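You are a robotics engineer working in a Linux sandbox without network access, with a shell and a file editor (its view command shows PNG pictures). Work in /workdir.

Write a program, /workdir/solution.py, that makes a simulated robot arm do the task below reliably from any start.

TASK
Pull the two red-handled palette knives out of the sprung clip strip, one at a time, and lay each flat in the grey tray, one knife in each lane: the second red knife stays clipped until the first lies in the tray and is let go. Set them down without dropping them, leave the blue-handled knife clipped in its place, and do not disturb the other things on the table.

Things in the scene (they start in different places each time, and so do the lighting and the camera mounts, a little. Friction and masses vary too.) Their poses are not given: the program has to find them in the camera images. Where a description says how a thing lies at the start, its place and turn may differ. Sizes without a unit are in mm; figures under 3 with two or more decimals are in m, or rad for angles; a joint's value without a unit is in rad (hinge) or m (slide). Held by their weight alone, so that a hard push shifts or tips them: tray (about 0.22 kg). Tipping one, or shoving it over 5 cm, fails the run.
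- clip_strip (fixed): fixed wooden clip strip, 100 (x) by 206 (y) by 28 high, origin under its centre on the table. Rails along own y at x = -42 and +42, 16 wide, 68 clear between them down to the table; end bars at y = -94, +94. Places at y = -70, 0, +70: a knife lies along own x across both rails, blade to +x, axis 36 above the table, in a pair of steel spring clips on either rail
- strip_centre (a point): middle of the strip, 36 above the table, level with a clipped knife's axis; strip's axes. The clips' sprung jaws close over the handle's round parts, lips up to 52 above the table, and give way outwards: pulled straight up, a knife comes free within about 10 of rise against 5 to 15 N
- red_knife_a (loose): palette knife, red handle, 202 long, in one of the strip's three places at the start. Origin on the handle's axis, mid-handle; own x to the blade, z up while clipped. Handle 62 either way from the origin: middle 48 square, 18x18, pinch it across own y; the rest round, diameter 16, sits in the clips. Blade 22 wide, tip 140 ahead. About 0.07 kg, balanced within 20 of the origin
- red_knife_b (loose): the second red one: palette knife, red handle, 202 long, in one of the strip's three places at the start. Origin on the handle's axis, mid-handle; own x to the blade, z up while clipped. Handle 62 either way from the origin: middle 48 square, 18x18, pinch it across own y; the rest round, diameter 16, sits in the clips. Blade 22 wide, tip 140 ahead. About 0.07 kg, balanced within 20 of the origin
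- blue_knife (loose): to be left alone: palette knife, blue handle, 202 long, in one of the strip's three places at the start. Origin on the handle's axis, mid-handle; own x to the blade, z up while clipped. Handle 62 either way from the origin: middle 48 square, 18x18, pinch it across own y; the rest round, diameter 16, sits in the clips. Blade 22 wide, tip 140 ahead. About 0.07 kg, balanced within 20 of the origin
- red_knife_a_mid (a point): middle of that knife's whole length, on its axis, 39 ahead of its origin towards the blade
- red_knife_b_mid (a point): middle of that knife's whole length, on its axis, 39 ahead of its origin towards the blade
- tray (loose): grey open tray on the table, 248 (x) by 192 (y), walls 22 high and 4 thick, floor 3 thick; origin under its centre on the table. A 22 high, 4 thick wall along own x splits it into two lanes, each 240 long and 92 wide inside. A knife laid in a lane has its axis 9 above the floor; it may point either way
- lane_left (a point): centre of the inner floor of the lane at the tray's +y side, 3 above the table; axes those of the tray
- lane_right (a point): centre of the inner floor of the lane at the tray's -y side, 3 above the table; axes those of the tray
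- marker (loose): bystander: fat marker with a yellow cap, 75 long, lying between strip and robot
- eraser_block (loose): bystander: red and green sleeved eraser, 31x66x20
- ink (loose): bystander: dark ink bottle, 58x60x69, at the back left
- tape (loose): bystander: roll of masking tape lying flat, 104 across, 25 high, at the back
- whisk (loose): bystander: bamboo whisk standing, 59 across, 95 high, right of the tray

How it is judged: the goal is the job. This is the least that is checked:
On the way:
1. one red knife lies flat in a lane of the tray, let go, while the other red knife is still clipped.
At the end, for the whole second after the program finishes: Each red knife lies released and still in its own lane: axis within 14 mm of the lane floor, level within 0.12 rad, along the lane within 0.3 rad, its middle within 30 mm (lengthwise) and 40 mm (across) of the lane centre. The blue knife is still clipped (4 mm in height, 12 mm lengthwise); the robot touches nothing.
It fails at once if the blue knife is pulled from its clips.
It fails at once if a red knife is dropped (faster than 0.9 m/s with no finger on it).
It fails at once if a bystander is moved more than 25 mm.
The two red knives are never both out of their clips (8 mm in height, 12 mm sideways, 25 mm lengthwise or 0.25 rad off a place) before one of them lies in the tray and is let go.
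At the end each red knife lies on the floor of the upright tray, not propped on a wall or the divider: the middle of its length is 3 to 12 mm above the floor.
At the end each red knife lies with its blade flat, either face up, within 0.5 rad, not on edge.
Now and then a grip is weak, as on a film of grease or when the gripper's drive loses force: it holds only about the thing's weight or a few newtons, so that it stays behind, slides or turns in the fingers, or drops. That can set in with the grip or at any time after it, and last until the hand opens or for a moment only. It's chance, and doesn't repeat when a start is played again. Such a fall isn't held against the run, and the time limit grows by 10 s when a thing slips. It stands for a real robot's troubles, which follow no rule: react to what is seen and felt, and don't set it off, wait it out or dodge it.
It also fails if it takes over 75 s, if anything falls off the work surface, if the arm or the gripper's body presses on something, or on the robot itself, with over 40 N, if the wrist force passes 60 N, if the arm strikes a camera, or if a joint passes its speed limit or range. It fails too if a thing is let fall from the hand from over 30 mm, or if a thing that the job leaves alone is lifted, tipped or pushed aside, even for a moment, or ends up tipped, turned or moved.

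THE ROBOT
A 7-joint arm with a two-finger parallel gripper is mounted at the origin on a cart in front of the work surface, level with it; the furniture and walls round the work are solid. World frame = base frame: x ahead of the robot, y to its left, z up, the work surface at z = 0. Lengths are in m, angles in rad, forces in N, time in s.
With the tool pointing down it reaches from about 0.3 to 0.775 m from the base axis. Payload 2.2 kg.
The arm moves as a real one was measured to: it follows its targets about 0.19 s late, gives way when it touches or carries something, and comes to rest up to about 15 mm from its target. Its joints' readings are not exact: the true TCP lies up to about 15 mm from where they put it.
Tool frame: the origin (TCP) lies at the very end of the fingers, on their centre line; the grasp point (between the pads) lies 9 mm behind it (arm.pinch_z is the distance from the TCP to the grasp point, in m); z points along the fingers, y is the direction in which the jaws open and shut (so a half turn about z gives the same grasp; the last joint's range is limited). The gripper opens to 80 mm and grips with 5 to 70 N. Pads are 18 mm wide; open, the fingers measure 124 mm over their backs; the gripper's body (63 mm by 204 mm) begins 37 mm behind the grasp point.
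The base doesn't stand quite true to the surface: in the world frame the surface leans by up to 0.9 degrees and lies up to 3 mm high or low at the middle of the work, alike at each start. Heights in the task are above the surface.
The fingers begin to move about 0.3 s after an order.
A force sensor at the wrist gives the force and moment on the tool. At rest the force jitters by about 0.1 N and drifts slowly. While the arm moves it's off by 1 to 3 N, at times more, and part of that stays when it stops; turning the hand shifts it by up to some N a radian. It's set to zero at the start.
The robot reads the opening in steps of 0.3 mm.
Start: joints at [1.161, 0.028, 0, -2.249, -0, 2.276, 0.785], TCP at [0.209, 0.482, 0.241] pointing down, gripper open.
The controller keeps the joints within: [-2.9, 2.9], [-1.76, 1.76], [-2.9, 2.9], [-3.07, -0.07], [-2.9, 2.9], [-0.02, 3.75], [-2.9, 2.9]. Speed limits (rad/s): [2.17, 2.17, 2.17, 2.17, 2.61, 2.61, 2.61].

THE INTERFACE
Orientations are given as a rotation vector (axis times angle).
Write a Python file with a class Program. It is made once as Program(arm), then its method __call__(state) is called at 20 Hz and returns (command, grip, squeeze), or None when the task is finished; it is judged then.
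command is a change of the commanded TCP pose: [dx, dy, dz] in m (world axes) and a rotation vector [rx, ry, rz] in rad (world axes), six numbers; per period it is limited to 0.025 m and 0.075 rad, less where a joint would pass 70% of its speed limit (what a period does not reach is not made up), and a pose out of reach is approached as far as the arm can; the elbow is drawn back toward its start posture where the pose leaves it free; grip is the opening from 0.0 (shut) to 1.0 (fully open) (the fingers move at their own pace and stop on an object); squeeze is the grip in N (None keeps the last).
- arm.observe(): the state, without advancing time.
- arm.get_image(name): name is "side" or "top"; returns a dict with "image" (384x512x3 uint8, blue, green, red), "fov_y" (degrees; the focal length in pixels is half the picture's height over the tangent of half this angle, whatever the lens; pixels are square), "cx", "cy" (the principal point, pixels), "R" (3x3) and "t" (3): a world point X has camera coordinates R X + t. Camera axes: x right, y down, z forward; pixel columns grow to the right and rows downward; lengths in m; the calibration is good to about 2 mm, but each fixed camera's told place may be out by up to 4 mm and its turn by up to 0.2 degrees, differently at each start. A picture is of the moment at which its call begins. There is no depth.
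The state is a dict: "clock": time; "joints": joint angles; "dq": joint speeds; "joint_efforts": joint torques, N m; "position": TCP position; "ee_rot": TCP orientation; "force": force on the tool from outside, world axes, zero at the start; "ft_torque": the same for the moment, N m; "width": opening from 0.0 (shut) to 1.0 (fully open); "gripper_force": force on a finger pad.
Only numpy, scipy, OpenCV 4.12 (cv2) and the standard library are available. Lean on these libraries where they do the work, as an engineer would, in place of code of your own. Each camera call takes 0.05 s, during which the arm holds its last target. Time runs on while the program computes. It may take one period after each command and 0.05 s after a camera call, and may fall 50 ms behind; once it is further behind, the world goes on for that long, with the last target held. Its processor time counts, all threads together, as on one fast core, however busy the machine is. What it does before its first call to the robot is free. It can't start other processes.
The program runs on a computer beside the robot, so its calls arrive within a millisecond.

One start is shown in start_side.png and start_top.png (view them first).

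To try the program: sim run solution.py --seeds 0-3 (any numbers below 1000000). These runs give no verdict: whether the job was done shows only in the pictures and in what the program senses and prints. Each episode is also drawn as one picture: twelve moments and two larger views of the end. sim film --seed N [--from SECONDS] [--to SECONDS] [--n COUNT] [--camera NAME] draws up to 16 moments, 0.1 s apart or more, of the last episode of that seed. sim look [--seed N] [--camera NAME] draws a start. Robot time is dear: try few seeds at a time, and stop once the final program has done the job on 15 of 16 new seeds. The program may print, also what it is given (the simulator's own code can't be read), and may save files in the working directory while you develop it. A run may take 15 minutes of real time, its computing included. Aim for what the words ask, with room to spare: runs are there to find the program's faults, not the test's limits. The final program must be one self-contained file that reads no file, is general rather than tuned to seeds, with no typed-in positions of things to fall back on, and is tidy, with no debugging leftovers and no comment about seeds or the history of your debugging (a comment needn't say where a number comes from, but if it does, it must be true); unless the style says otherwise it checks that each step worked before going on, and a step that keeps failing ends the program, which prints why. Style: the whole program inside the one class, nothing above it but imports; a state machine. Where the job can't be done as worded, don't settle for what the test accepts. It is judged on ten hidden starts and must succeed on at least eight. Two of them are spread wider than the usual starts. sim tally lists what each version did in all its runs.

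View /workdir/start_side.png

View /workdir/start_top.png

```bash
cd /workdir; ls -la; sim --help; sim run --help; sim look --help; sim film --help; nproc; python3 -c "import cv2,scipy;print(cv2.__version__,scipy.__version__)"
```

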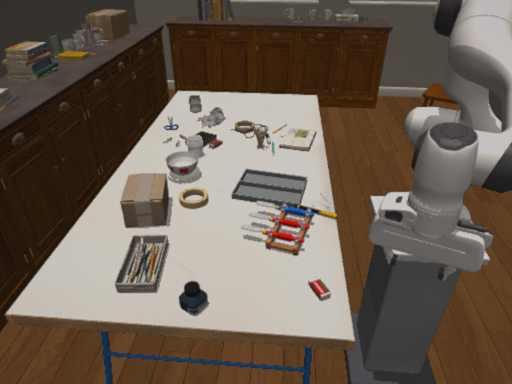

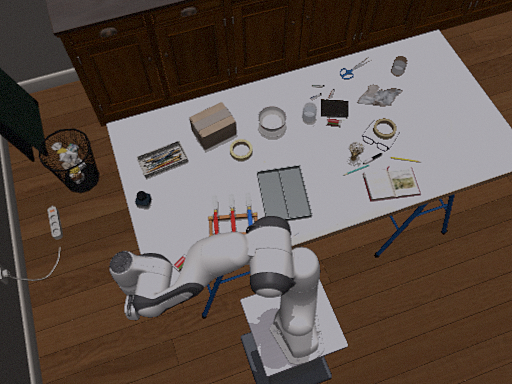

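```text
total 624
drwxr-xr-x  3 agent agent   4096 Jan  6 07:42 .
drwxr-xr-x 23 root  root    4096 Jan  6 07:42 ..
drwxr-xr-x  2 agent agent   4096 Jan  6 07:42 pics
-rw-r--r--  1 agent agent 275443 Jan  1  1970 start_side.png
-rw-r--r--  1 agent agent 348034 Jan  1  1970 start_top.png
usage: sim [-h] {run,look,film,tally} ...

positional arguments:
  {run,look,film,tally}

options:
  -h, --help            show this help message and exit
usage: sim run [-h] [--seeds SEEDS] [--film] program

positional arguments:
  program

options:
  -h, --help     show this help message and exit
  --seeds SEEDS
  --film
usage: sim look [-h] [--seed SEED] [--camera CAMERA]

options:
  -h, --help       show this help message and exit
  --seed SEED
  --camera CAMERA
usage: sim film [-h] [--seed SEED] [--from START] [--to STOP] [--n N]
                [--camera CAMERA]

options:
  -h, --help       show this help message and exit
  --seed SEED
  --from START
  --to STOP
  --n N
  --camera CAMERA
4
4.12.0 1.16.1
```

```bash
cd /workdir; ls pics; mkdir -p data; cat > grab.py <<'E'
import numpy as np, pickle, os, time
class Program:
    def __init__(s, arm):
        s.arm=arm
        print([a for a in dir(arm) if not a.startswith('_')], arm.pinch_z)
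    def __call__(s, st):
        d={n:s.arm.get_image(n) for n in ('side','top')}
        d['st']=st
        k=len([f for f in os.listdir('data') if f.startswith('g')])
        pickle.dump(d,open(f'data/g{k}.pkl','wb'))
        if k==0:
            print(st)
        for n in ('side','top'):
            i=d[n]; print(n,{a:np.round(b,3).tolist() for a,b in i.items() if a!='image'}, -np.array(i['R']).T@i['t'])
        return None
E
sim run grab.py --seeds 0-3; ls data pics; sim tally
```

```text
seed 0: ran (1.4 s)
  peaks (forces smoothed over 0.04 s; joint_speed as a share of its limit): {'wrist_N': 0.03, 'joint_speed': 0.0}
  printed:
    ['PlanningError', 'get_image', 'observe', 'pinch_z'] 0.0088
    side {'fov_y': 52.82, 'cx': 253.275, 'cy': 195.781, 'R': [[-0.997, -0.071, -0.016], [-0.026, 0.549, -0.836], [0.068, -0.833, -0.549]], 't': [0.546, 0.092, 1.275]} [0.45952139 1.04985857 0.78578789]
    top {'fov_y': 41.722, 'cx': 252.184, 'cy': 192.292, 'R': [[-0.328, -0.945, -0.006], [-0.827, 0.29, -0.482], [0.457, -0.153, -0.876]], 't': [0.157, 0.505, 1.896]} [-0.39809469  0.29279228  1.90483772]
seed 1: ran (1.4 s)
  peaks (forces smoothed over 0.04 s; joint_speed as a share of its limit): {'wrist_N': 0.03, 'joint_speed': 0.0}
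  printed:
    ['PlanningError', 'get_image', 'observe', 'pinch_z'] 0.0088
    side {'fov_y': 52.82, 'cx': 253.275, 'cy': 195.781, 'R': [[-0.998, -0.056, -0.011], [-0.023, 0.563, -0.826], [0.052, -0.824, -0.564]], 't': [0.544, 0.085, 1.301]} [0.4769836  1.0548675  0.80884127]
    top {'fov_y': 41.722, 'cx': 252.184, 'cy': 192.292, 'R': [[-0.367, -0.93, -0.02], [-0.817, 0.332, -0.471], [0.444, -0.157, -0.882]], 't': [0.154, 0.478, 1.898]} [-0.39583669  0.28137107  1.90185355]
seed 2: ran (1.4 s)
  peaks (forces smoothed over 0.04 s; joint_speed as a share of its limit): {'wrist_N': 0.03, 'joint_speed': 0.0}
  printed:
    ['PlanningError', 'get_image', 'observe', 'pinch_z'] 0.0088
    {'clock': 0.0, 'joints': array([ 1.16090599e+00,  2.66617488e-02, -1.16922630e-03, -2.24811813e+00,
           -3.43489577e-06,  2.27647425e+00,  7.85401098e-01]), 'dq': array([ 0.00174402,  0.00090055,  0.00147415, -0.00326632,  0.00082354,
            0.00120237,  0.00033468]), 'joint_efforts': array([  0.13870885, -29.080135  ,   0.22862866,  20.57093792,
             0.4645233 ,   2.18790191,  -0.06245946]), 'position': array([0.20993317, 0.48161045, 0.24197746]), 'ee_rot': array([-2.62729906e+00, -1.72082659e+00, -2.25490293e-03]), 'force': array([0., 0., 0.]), 'ft_torque': array([ 0.00071056,  0.00370705, -0.002019  ]), 'gripper_force': 0.0, 'width': 0.9994285714285716}
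    side {'fov_y': 52.82, 'cx': 253.275, 'cy': 195.781, 'R': [[-0.997, -0.068, -0.023], [-0.019, 0.564, -0.825], [0.069, -0.823, -0.564]], 't': [0.571, 0.08, 1.283]} [0.48152414 1.04862653 0.8035354 ]
    top {'fov_y': 41.722, 'cx': 252.184, 'cy': 192.292, 'R': [[-0.354, -0.935, -0.024], [-0.819, 0.322, -0.475], [0.452, -0.148, -0.879]], 't': [0.158, 0.492, 1.923]} [-0.41139235  0.27458276  1.92838934]
seed 3: ran (1.4 s)
  peaks (forces smoothed over 0.04 s; joint_speed as a share of its limit): {'wrist_N': 0.03, 'joint_speed': 0.0}
  printed:
    ['PlanningError', 'get_image', 'observe', 'pinch_z'] 0.0088
    side {'fov_y': 52.82, 'cx': 253.275, 'cy': 195.781, 'R': [[-0.994, -0.108, 0.019], [-0.077, 0.565, -0.822], [0.078, -0.818, -0.57]], 't': [0.554, 0.102, 1.275]} [0.45914084 1.04530739 0.79979244]
    top {'fov_y': 41.722, 'cx': 252.184, 'cy': 192.292, 'R': [[-0.338, -0.941, -0.012], [-0.828, 0.304, -0.472], [0.448, -0.15, -0.882]], 't': [0.148, 0.497, 1.914]} [-0.39589635  0.27407058  1.92376705]
4 run
data:
g0.pkl
g1.pkl
g2.pkl
g3.pkl

pics:
version 1, grab.py: 4 runs, on seeds 0-3; peak wrist force 0 N, highest fall 0 mm, largest shift of a thing to be left alone 0 mm
The program as it stands hasn't run.
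```

```bash
cd /workdir; sim look --seed 5; sim look --seed 5 --camera top;  ls pics; cat > v.py <<'E'
import pickle,cv2,numpy as np
rows=[]
for k in range(4):
    d=pickle.load(open(f'data/g{k}.pkl','rb'))
    a=d['side']['image'][150:290,200:370]; b=d['top']['image'][140:280,170:340]
    rows.append(np.vstack([cv2.resize(x,None,fx=3,fy=3,interpolation=cv2.INTER_CUBIC) for x in (a,b)]))
cv2.imwrite('v.png',np.hstack(rows))
d=pickle.load(open(f'data/g0.pkl','rb'))
cv2.imwrite('v2.png',cv2.resize(d['side']['image'][160:280,210:360],None,fx=8,fy=8,interpolation=cv2.INTER_NEAREST))
E
python3 v.py
```

View /workdir/v.png

View /workdir/v2.png

```text
picture: /workdir/pics/look_1.png
picture: /workdir/pics/look_2.png
look_1.png
look_2.png
```

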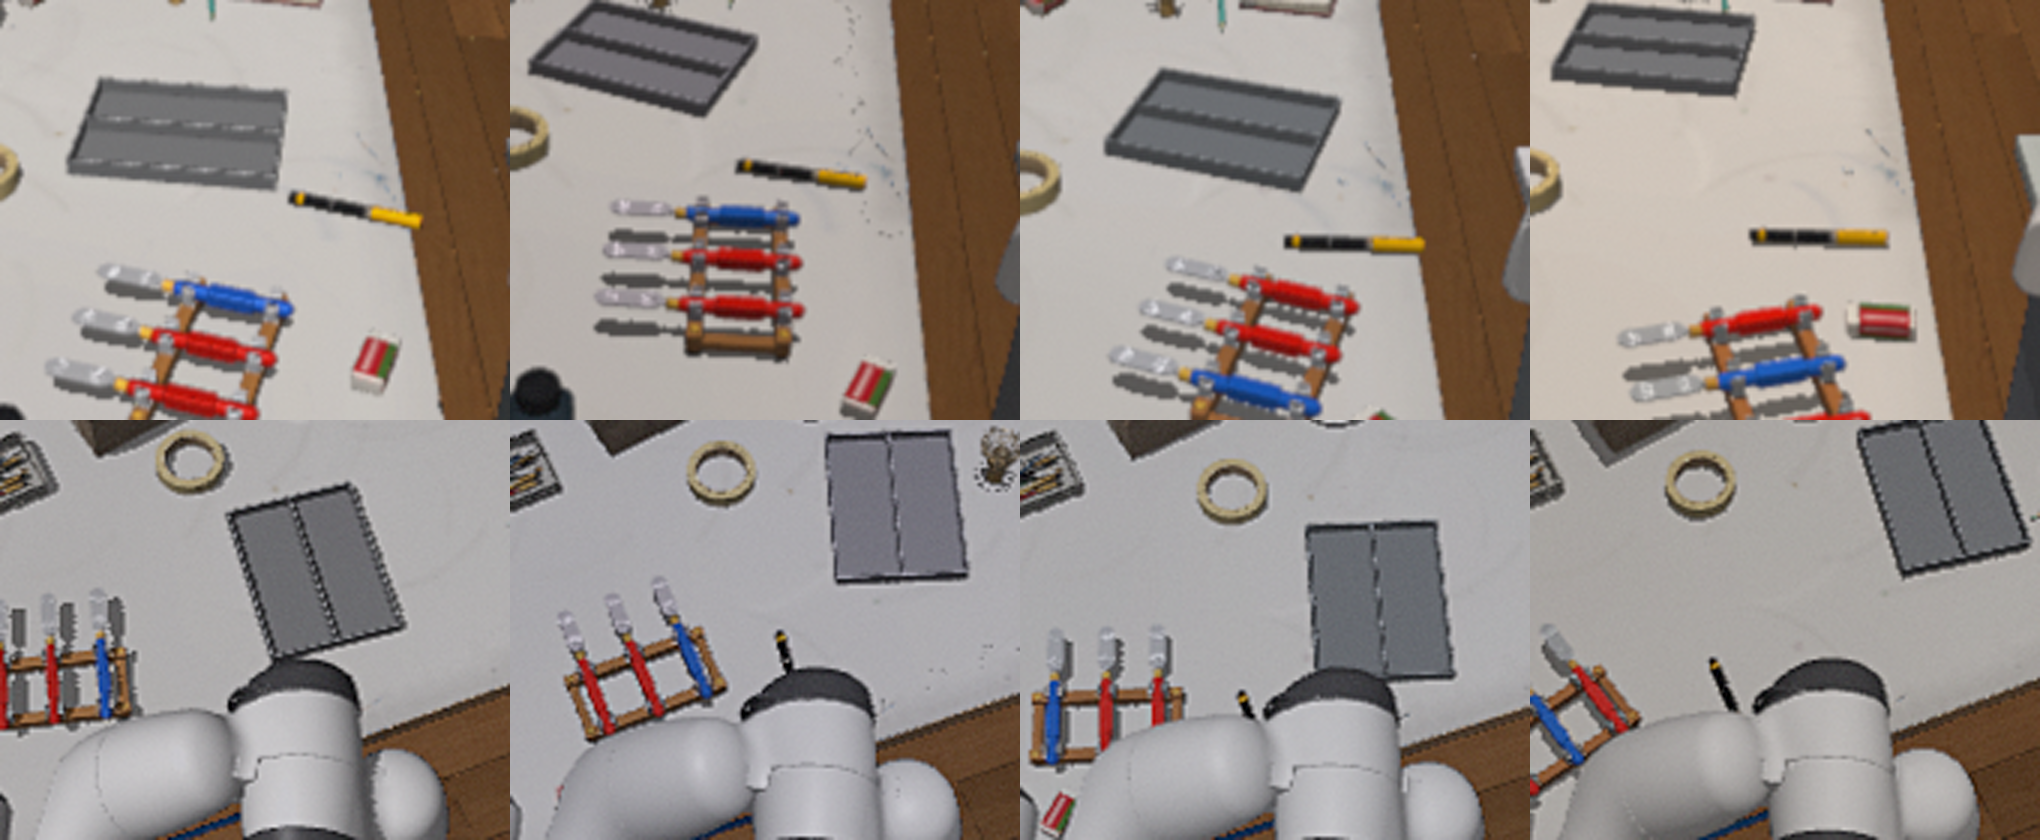

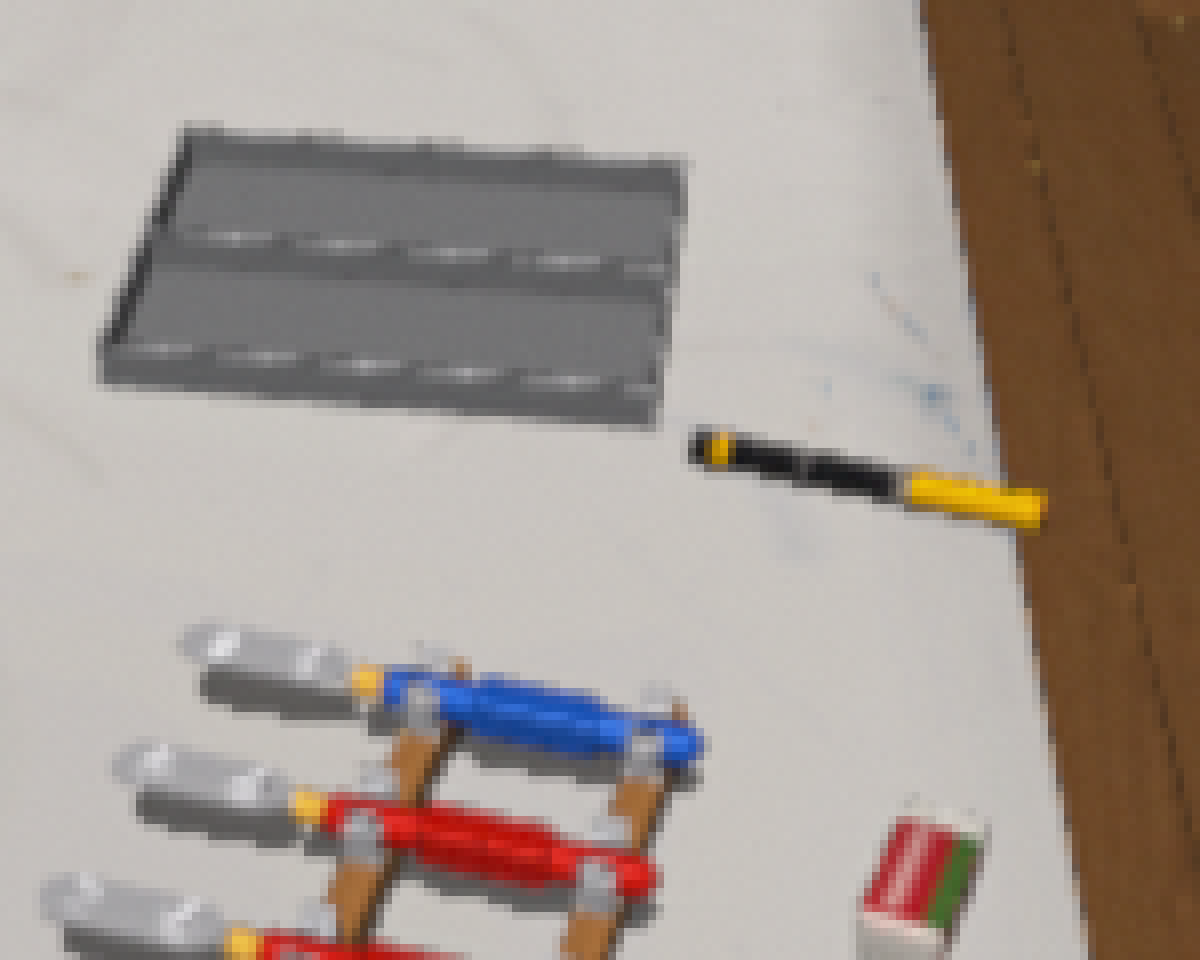

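```bash
cd /workdir; sim run grab.py --seeds 4-11 | grep -c ran; cat > u.py <<'E'
import pickle,cv2,numpy as np
def proj(c,X):
    f=192/np.tan(np.radians(c['fov_y'])/2)
    P=np.asarray(X)@np.array(c['R']).T+c['t']
    return P[...,:2]/P[...,2:]*f+[c['cx'],c['cy']]
def rect(c,z,res=0.002,x=(0.2,0.9),y=(-0.5,0.55)):
    X,Y=np.meshgrid(np.arange(x[1],x[0],-res),np.arange(y[1],y[0],-res),indexing='ij')
    uv=proj(c,np.dstack([X,Y,X*0+z])).astype(np.float32)
    return cv2.remap(c['image'],uv[...,0],uv[...,1],cv2.INTER_LINEAR)
E
cat > v.py <<'E'
from u import *
T=[]
for k in range(12):
    d=pickle.load(open(f'data/g{k}.pkl','rb'))
    T.append(np.vstack([rect(d[n],0.036,0.0025) for n in ('side','top')]))
cv2.imwrite('v.png',np.vstack([np.hstack(T[i:i+4]) for i in (0,4,8)]))
E
python3 v.py
```

View /workdir/v.png

```text
8
```

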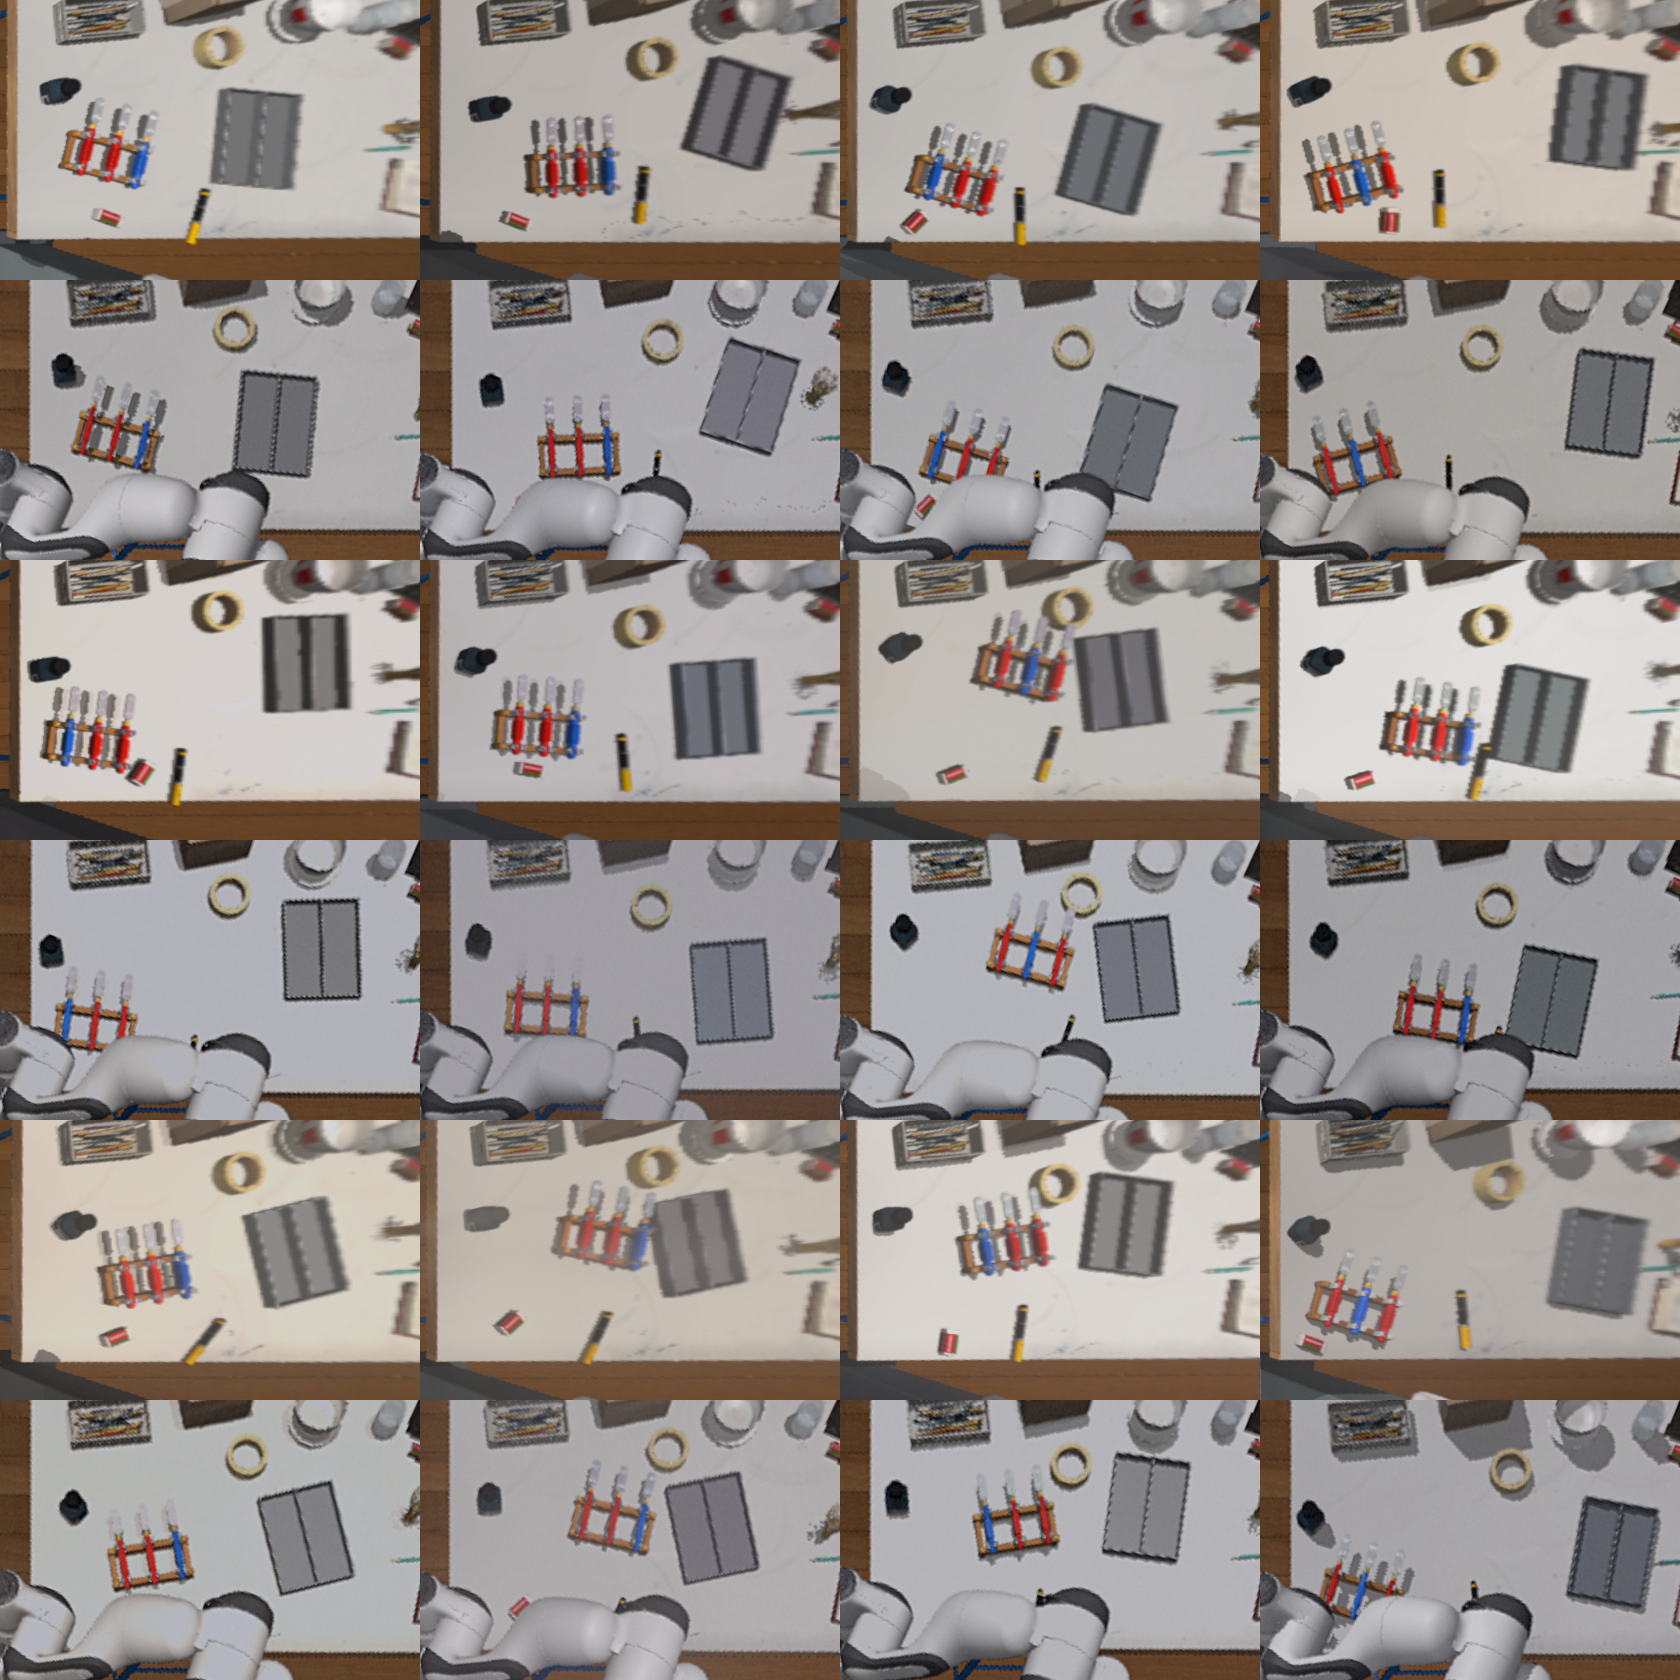

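```bash
cd /workdir; cat > ex1.py <<'E'
import numpy as np, pickle
from scipy.spatial.transform import Rotation as Rot
class Program:
    def __init__(s, arm):
        s.arm=arm; s.g=None; s.log=[]; s.im=[]; s.grip=0.6
    def __call__(s, st):
        s.st=st
        if s.g is None:
            s.p=np.array(st['position']); s.r=Rot.from_rotvec(st['ee_rot']); s.g=s.run()
        s.log.append((dict(st),s.p.copy(),s.r.as_rotvec()))
        try: c=next(s.g)
        except StopIteration:
            pickle.dump((s.log,s.im),open('data/ex1.pkl','wb')); return None
        return c,s.grip,20
    def go(s,p,yaw,T):
        r=Rot.from_euler('z',yaw)*Rot.from_euler('x',np.pi)
        dp=np.array(p)-s.p; dr=(r*s.r.inv()).as_rotvec(); n=int(T*20); a0=0
        for i in range(n):
            a=(1-np.cos(np.pi*(i+1)/n))/2; d=a-a0; a0=a
            s.p=s.p+dp*d; s.r=Rot.from_rotvec(dr*d)*s.r
            yield np.r_[dp*d,dr*d]
        for i in range(20): yield np.zeros(6)
        s.im.append(dict(side=s.arm.get_image('side'),top=s.arm.get_image('top'),st=s.st))
    def run(s):
        yield from s.go([0.43,0.27,0.10],np.pi/2-0.2,2)
        yield from s.go([0.43,0.27,0.10],-0.2,2)
        yield from s.go([0.43,0.27,0.075],-0.2,0.6)
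        yield from s.go([0.435,0.27,0.075],-0.2,0.4)
        yield from s.go([0.53,-0.1,0.10],-0.1,2)
E
sim run ex1.py --seeds 0; cat > v.py <<'E'
from u import *
from scipy.spatial.transform import Rotation as Rot
np.set_printoptions(precision=1,suppress=True,linewidth=200)
log,im=pickle.load(open('data/ex1.pkl','rb'))
for st,p,r in log[::3]:
    print('%.2f'%st['clock'],p*1e3,(st['position']-p)*1e3,(Rot.from_rotvec(st['ee_rot'])*Rot.from_rotvec(r).inv()).as_rotvec()*1e3,st['force'],'%.3f'%st['width'])
T=[]
for d in [im[i] for i in (0,1,2,4)]:
    col=[]
    for n in ('side','top'):
        u,v=proj(d[n],d['st']['position']); u0,v0=int(u)-50,int(v)-60
        a=cv2.resize(d[n]['image'][v0:v0+100,u0:u0+100],None,fx=5,fy=5,interpolation=cv2.INTER_CUBIC)
        cv2.circle(a,(int((u-u0+.5)*5),int((v-v0+.5)*5)),3,(0,255,0),-1); col.append(a)
    T.append(np.vstack(col))
cv2.imwrite('v.png',np.hstack(T))
E
python3 v.py
```

View /workdir/v.png

```text
seed 0: ran (13.8 s)
  peaks (forces smoothed over 0.04 s; joint_speed as a share of its limit): {'wrist_N': 0.8, 'joint_speed': 0.45}
seed 0 drawn, picture: /workdir/pics/film_13_0.png
1 run
0.00 [209.9 481.6 242. ] [0. 0. 0.] [0. 0. 0.] [0. 0. 0.] 0.999
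0.15 [213.  478.7 240. ] [-3.   2.9  2. ] [ 0. -0. -3.] [-0.1  0.2 -0.1] 0.999
0.30 [221.9 470.1 234.2] [-10.1  10.5   7.5] [ -0.4   0.1 -14.3] [-0.7  0.2  0.3] 0.999
0.45 [236.3 456.3 225. ] [-17.5  17.6  13.3] [ -7.3   2.9 -24.3] [-0.4  0.4  0.6] 0.864
0.60 [255.3 438.  212.7] [-22.2  23.3  17.5] [-10.6   4.2 -32.2] [-0.9  0.3  0.1] 0.682
0.75 [277.9 416.3 198.2] [-25.5  27.   20.5] [-10.5   3.9 -38.4] [-1.2 -0.1  0.7] 0.603
0.90 [302.8 392.4 182.1] [-27.7  29.   22.8] [ -9.9   3.  -42.4] [-0.6 -0.  -0.2] 0.600
1.05 [328.6 367.5 165.4] [-28.7  29.3  24. ] [-10.1   1.  -43.6] [-0.3  0.2  0.1] 0.600
1.20 [354.  343.1 149.1] [-28.3  27.8  24.2] [-12.   -2.2 -41.7] [ 0.5  0.8 -0.5] 0.600
1.35 [377.5 320.5 133.9] [-26.6  24.7  23.5] [-14.1  -4.3 -38. ] [-0.4  0.4 -1. ] 0.600
1.50 [397.8 301.  120.8] [-24.   20.6  21.4] [-14.2  -3.5 -33.9] [ 0.2  0.7 -0.2] 0.600
1.65 [413.8 285.6 110.5] [-21.4  14.3  17.5] [-13.9  -2.1 -28.6] [0.3 0.5 0.2] 0.600
1.80 [424.6 275.2 103.5] [-17.5   7.   13. ] [-14.6  -0.3 -22.2] [-0.4 -0.1 -0.5] 0.600
1.95 [429.7 270.3 100.2] [-10.5  -0.3   8.5] [-16.4   0.5 -15.3] [ 0.6 -0.  -0.4] 0.600
2.10 [430. 270. 100.] [-3.7 -6.2  4.2] [-18.5   1.   -9. ] [-0.1 -0.3 -0.3] 0.600
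2.25 [430. 270. 100.] [-2.2 -6.2  2.7] [-18.1   2.3  -6.6] [-0.5  0.2 -0.3] 0.600
2.40 [430. 270. 100.] [-2.7 -4.4  2.7] [-16.1   3.   -3.8] [-0.5  0.4 -0.3] 0.600
2.55 [430. 270. 100.] [-3.1 -3.7  2.7] [-14.5   3.9  -3.1] [-0.4  0.  -0.4] 0.600
2.70 [430. 270. 100.] [-3.  -3.7  2.6] [-13.1   5.   -3.9] [-0.3  0.2 -0.4] 0.600
2.85 [430. 270. 100.] [-3.  -3.7  2.5] [-11.7   5.9  -4.6] [-0.5 -0.1 -0.3] 0.600
3.00 [430. 270. 100.] [-3.1 -3.5  2.5] [-10.3   6.7  -5. ] [-0.3 -0.3 -0.2] 0.600
3.25 [430. 270. 100.] [-3.1 -3.4  2.4] [-8.7  7.8 16.1] [-0.2 -0.  -0.1] 0.600
3.40 [430. 270. 100.] [-2.8 -3.9  2.4] [-8.2  8.2 73. ] [-0.4 -0.1 -0. ] 0.600
3.55 [430. 270. 100.] [-2.5 -4.3  2.4] [ -7.9   8.5 128.1] [-0.2 -0.  -0.3] 0.600
3.70 [430. 270. 100.] [-2.5 -4.3  2.4] [ -7.7   8.6 175.6] [-0.2  0.  -0.1] 0.600
3.85 [430. 270. 100.] [-2.2 -4.8  2.4] [ -7.9   8.6 214. ] [ 0.1 -0.   0.1] 0.600
4.00 [430. 270. 100.] [-1.5 -5.8  2.6] [ -8.4   7.9 240.5] [-0.4  0.4 -0.2] 0.600
4.15 [430. 270. 100.] [-1.3 -5.9  2.9] [ -7.8   7.4 254.4] [ 0.4 -0.3 -0.2] 0.600
4.30 [430. 270. 100.] [-1.4 -5.5  3. ] [ -7.1   7.1 255.4] [ 0.8 -0.4 -0. ] 0.600
4.45 [430. 270. 100.] [-1.6 -5.3  2.9] [ -6.8   7.1 243.3] [ 1.  -0.2 -0.5] 0.600
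4.60 [430. 270. 100.] [-1.7 -5.2  2.8] [ -6.6   7.2 218.6] [ 1.1 -0.4 -0.1] 0.600
4.75 [430. 270. 100.] [-1.7 -5.2  2.7] [ -6.5   7.1 183. ] [ 0.8 -1.4  0.2] 0.600
4.90 [430. 270. 100.] [-1.8 -5.1  2.6] [ -6.6   7.  138.5] [ 1.2 -1.1 -0.2] 0.600
5.05 [430. 270. 100.] [-1.8 -5.1  2.5] [-6.8  6.9 87.2] [ 0.9 -1.3 -0. ] 0.600
5.20 [430. 270. 100.] [-1.8 -5.1  2.5] [-7.   6.7 41. ] [ 0.7 -1.5 -0.3] 0.600
5.35 [430. 270. 100.] [-1.8 -5.1  2.5] [-7.1  6.7 24. ] [ 1.1 -1.   0.3] 0.600
5.50 [430. 270. 100.] [-2.1 -4.7  2.5] [-6.7  7.  18.5] [ 0.8 -1.4 -0.3] 0.600
5.65 [430. 270. 100.] [-2.7 -4.   2.2] [-5.3  8.4 15.9] [ 0.7 -1.1  0.1] 0.600
5.80 [430. 270. 100.] [-2.9 -3.8  2. ] [-3.4 10.2 13.7] [ 1.  -1.2 -0.2] 0.600
5.95 [430. 270. 100.] [-3.1 -3.8  1.7] [-1.6 11.9 11.7] [ 1.2 -1.3 -0.2] 0.600
6.10 [430. 270. 100.] [-3.3 -3.6  1.5] [ 0.2 13.5  9.9] [ 1.1 -0.9 -0.1] 0.600
6.35 [430.  270.   96.3] [-3.4 -3.4  5. ] [ 2.2 15.1  8.1] [ 1.1 -1.1 -0. ] 0.600
6.50 [430.  270.   87.5] [-3.6 -3.2 12.8] [ 2.9 15.6  7.9] [ 0.9 -1.1  0.2] 0.600
6.65 [430.  270.   78.7] [-3.4 -3.2 16.1] [ 3.3 13.9  7.8] [ 1.2 -1.2  0.1] 0.600
6.80 [430. 270.  75.] [-3.8 -3.8 10.5] [ 1.3 13.5  8. ] [ 0.7 -1.2 -0.2] 0.600
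6.95 [430. 270.  75.] [-4.6 -4.4  3.2] [-1.  15.5  8. ] [ 0.7 -1.2 -0.1] 0.600
7.10 [430. 270.  75.] [-4.4 -4.2  1.4] [-1.4 16.7  8. ] [ 0.9 -1.  -0.2] 0.600
7.25 [430. 270.  75.] [-3.6 -3.7  1.8] [-0.5 15.6  7.9] [ 0.9 -1.1 -0.3] 0.600
7.40 [430. 270.  75.] [-3.4 -3.6  1.9] [-0.4 15.3  7.8] [ 1.  -1.3 -0.1] 0.600
7.55 [430. 270.  75.] [-3.4 -3.6  1.8] [-0.6 15.5  7.8] [ 1.  -1.1 -0. ] 0.600
7.70 [430. 270.  75.] [-3.4 -3.7  1.7] [-0.8 15.7  7.8] [ 1.  -1.2 -0.1] 0.600
7.95 [430.2 270.   75. ] [-3.6 -3.7  1.7] [-1.  15.8  7.8] [ 1.2 -1.  -0.2] 0.600
8.10 [432.5 270.   75. ] [-5.7 -3.7  1.7] [-0.9 15.6  7.8] [ 1.3 -0.8 -0.1] 0.600
8.25 [434.8 270.   75. ] [-6.6 -3.6  2.4] [ 0.2 13.8  7.9] [ 0.9 -1.4  0.1] 0.600
8.40 [435. 270.  75.] [-4.4 -3.7  3.1] [ 1.6 11.3  7.3] [ 0.9 -1.4  0.1] 0.600
8.55 [435. 270.  75.] [-3.3 -3.9  3. ] [ 1.8 10.7  7.5] [ 0.9 -1.2 -0.1] 0.600
8.70 [435. 270.  75.] [-3.3 -3.8  2.7] [ 1.5 11.   7.7] [ 1.  -1.2 -0.1] 0.600
8.85 [435. 270.  75.] [-3.4 -3.6  2.6] [ 1.4 11.2  7.9] [ 1.  -1.1 -0.1] 0.600
9.00 [435. 270.  75.] [-3.4 -3.6  2.6] [ 1.3 11.2  7.9] [ 0.9 -1.2 -0.1] 0.600
9.15 [435. 270.  75.] [-3.4 -3.6  2.6] [ 1.2 11.2  7.9] [ 0.9 -1.3 -0.1] 0.600
9.30 [435. 270.  75.] [-3.4 -3.7  2.6] [ 1.2 11.2  7.9] [ 1.  -1.3 -0. ] 0.600
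9.55 [436.3 264.9  75.3] [-4.6  1.3  2.2] [ 1.1 11.3  6.5] [ 0.9 -1.1 -0. ] 0.600
9.70 [440.2 249.8  76.4] [-6.9 13.9  1.2] [ 0.3 10.9 -1.2] [ 0.7 -0.9 -0.1] 0.600
9.85 [446.4 225.7  78. ] [-7.7 28.6 -0.6] [ -1.1  10.4 -16.7] [ 0.9 -0.3  0.5] 0.600
10.00 [454.6 193.7  80.2] [-7.9 40.6 -4.3] [ -3.1  14.6 -23.5] [ 0.8  0.2 -0.6] 0.600
10.15 [464.3 155.8  82.7] [-7.4 47.8 -8.3] [ -5.9  17.6 -26.9] [ 1.1  0.2 -0.9] 0.600
10.30 [475.1 113.9  85.5] [-7.1 51.1 -9.7] [ -8.   17.8 -28.5] [ 1.1 -1.3  0.2] 0.600
10.45 [486.2  70.5  88.5] [-6.9 51.7 -9.1] [ -8.7  13.8 -28.5] [ 0.8 -0.3 -0.6] 0.600
10.60 [497.2  27.8  91.4] [-7.1 49.6 -8.3] [ -9.8   6.9 -26.9] [ 1.7 -1.6  0.2] 0.600
10.75 [507.3 -11.7  94. ] [-9.8 44.7 -8. ] [-12.    0.7 -24.1] [ 0.6 -2.2  0.6] 0.600
10.90 [516.1 -45.8  96.3] [-10.5  38.1  -5.6] [-14.5 -10.8 -20.5] [ 1.7 -1.9 -0.3] 0.600
11.05 [523.  -72.7  98.2] [-10.6  30.1  -1.2] [-15.7 -15.5 -17. ] [ 1.9 -1.3  0.2] 0.600
11.20 [527.7 -90.9  99.4] [-9.1 20.5  2. ] [-16.2 -17.1 -13.4] [ 0.5 -0.9 -0.3] 0.600
11.35 [529.9 -99.4 100. ] [-6.3  9.   3. ] [-17.7 -16.8  -9.5] [ 0.7 -1.6  0.1] 0.600
11.50 [ 530. -100.  100.] [-3.4 -1.4  2.6] [-19.2 -15.8  -6.7] [ 1.  -1.6 -0.8] 0.600
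11.65 [ 530. -100.  100.] [-2.  -3.2  1.6] [-18.7 -15.3  -5.5] [ 1.1 -1.   0.2] 0.600
11.80 [ 530. -100.  100.] [-1.5 -1.2  1.1] [-16.5 -15.   -2.5] [ 1.3 -0.9  0. ] 0.600
11.95 [ 530. -100.  100.] [-1.3 -0.2  1. ] [-14.5 -15.2  -1.5] [ 1.4 -1.1 -0.4] 0.600
12.10 [ 530. -100.  100.] [-1.3 -0.2  0.9] [-12.6 -15.5  -2.3] [ 1.1 -1.2 -0.3] 0.600
12.25 [ 530. -100.  100.] [-1.2 -0.2  0.9] [-10.8 -15.8  -3.1] [ 1.3 -1.  -0.1] 0.600
12.40 [ 530. -100.  100.] [-1.2  0.   0.8] [ -9.  -16.1  -3.5] [ 0.9 -0.9  0. ] 0.600
```

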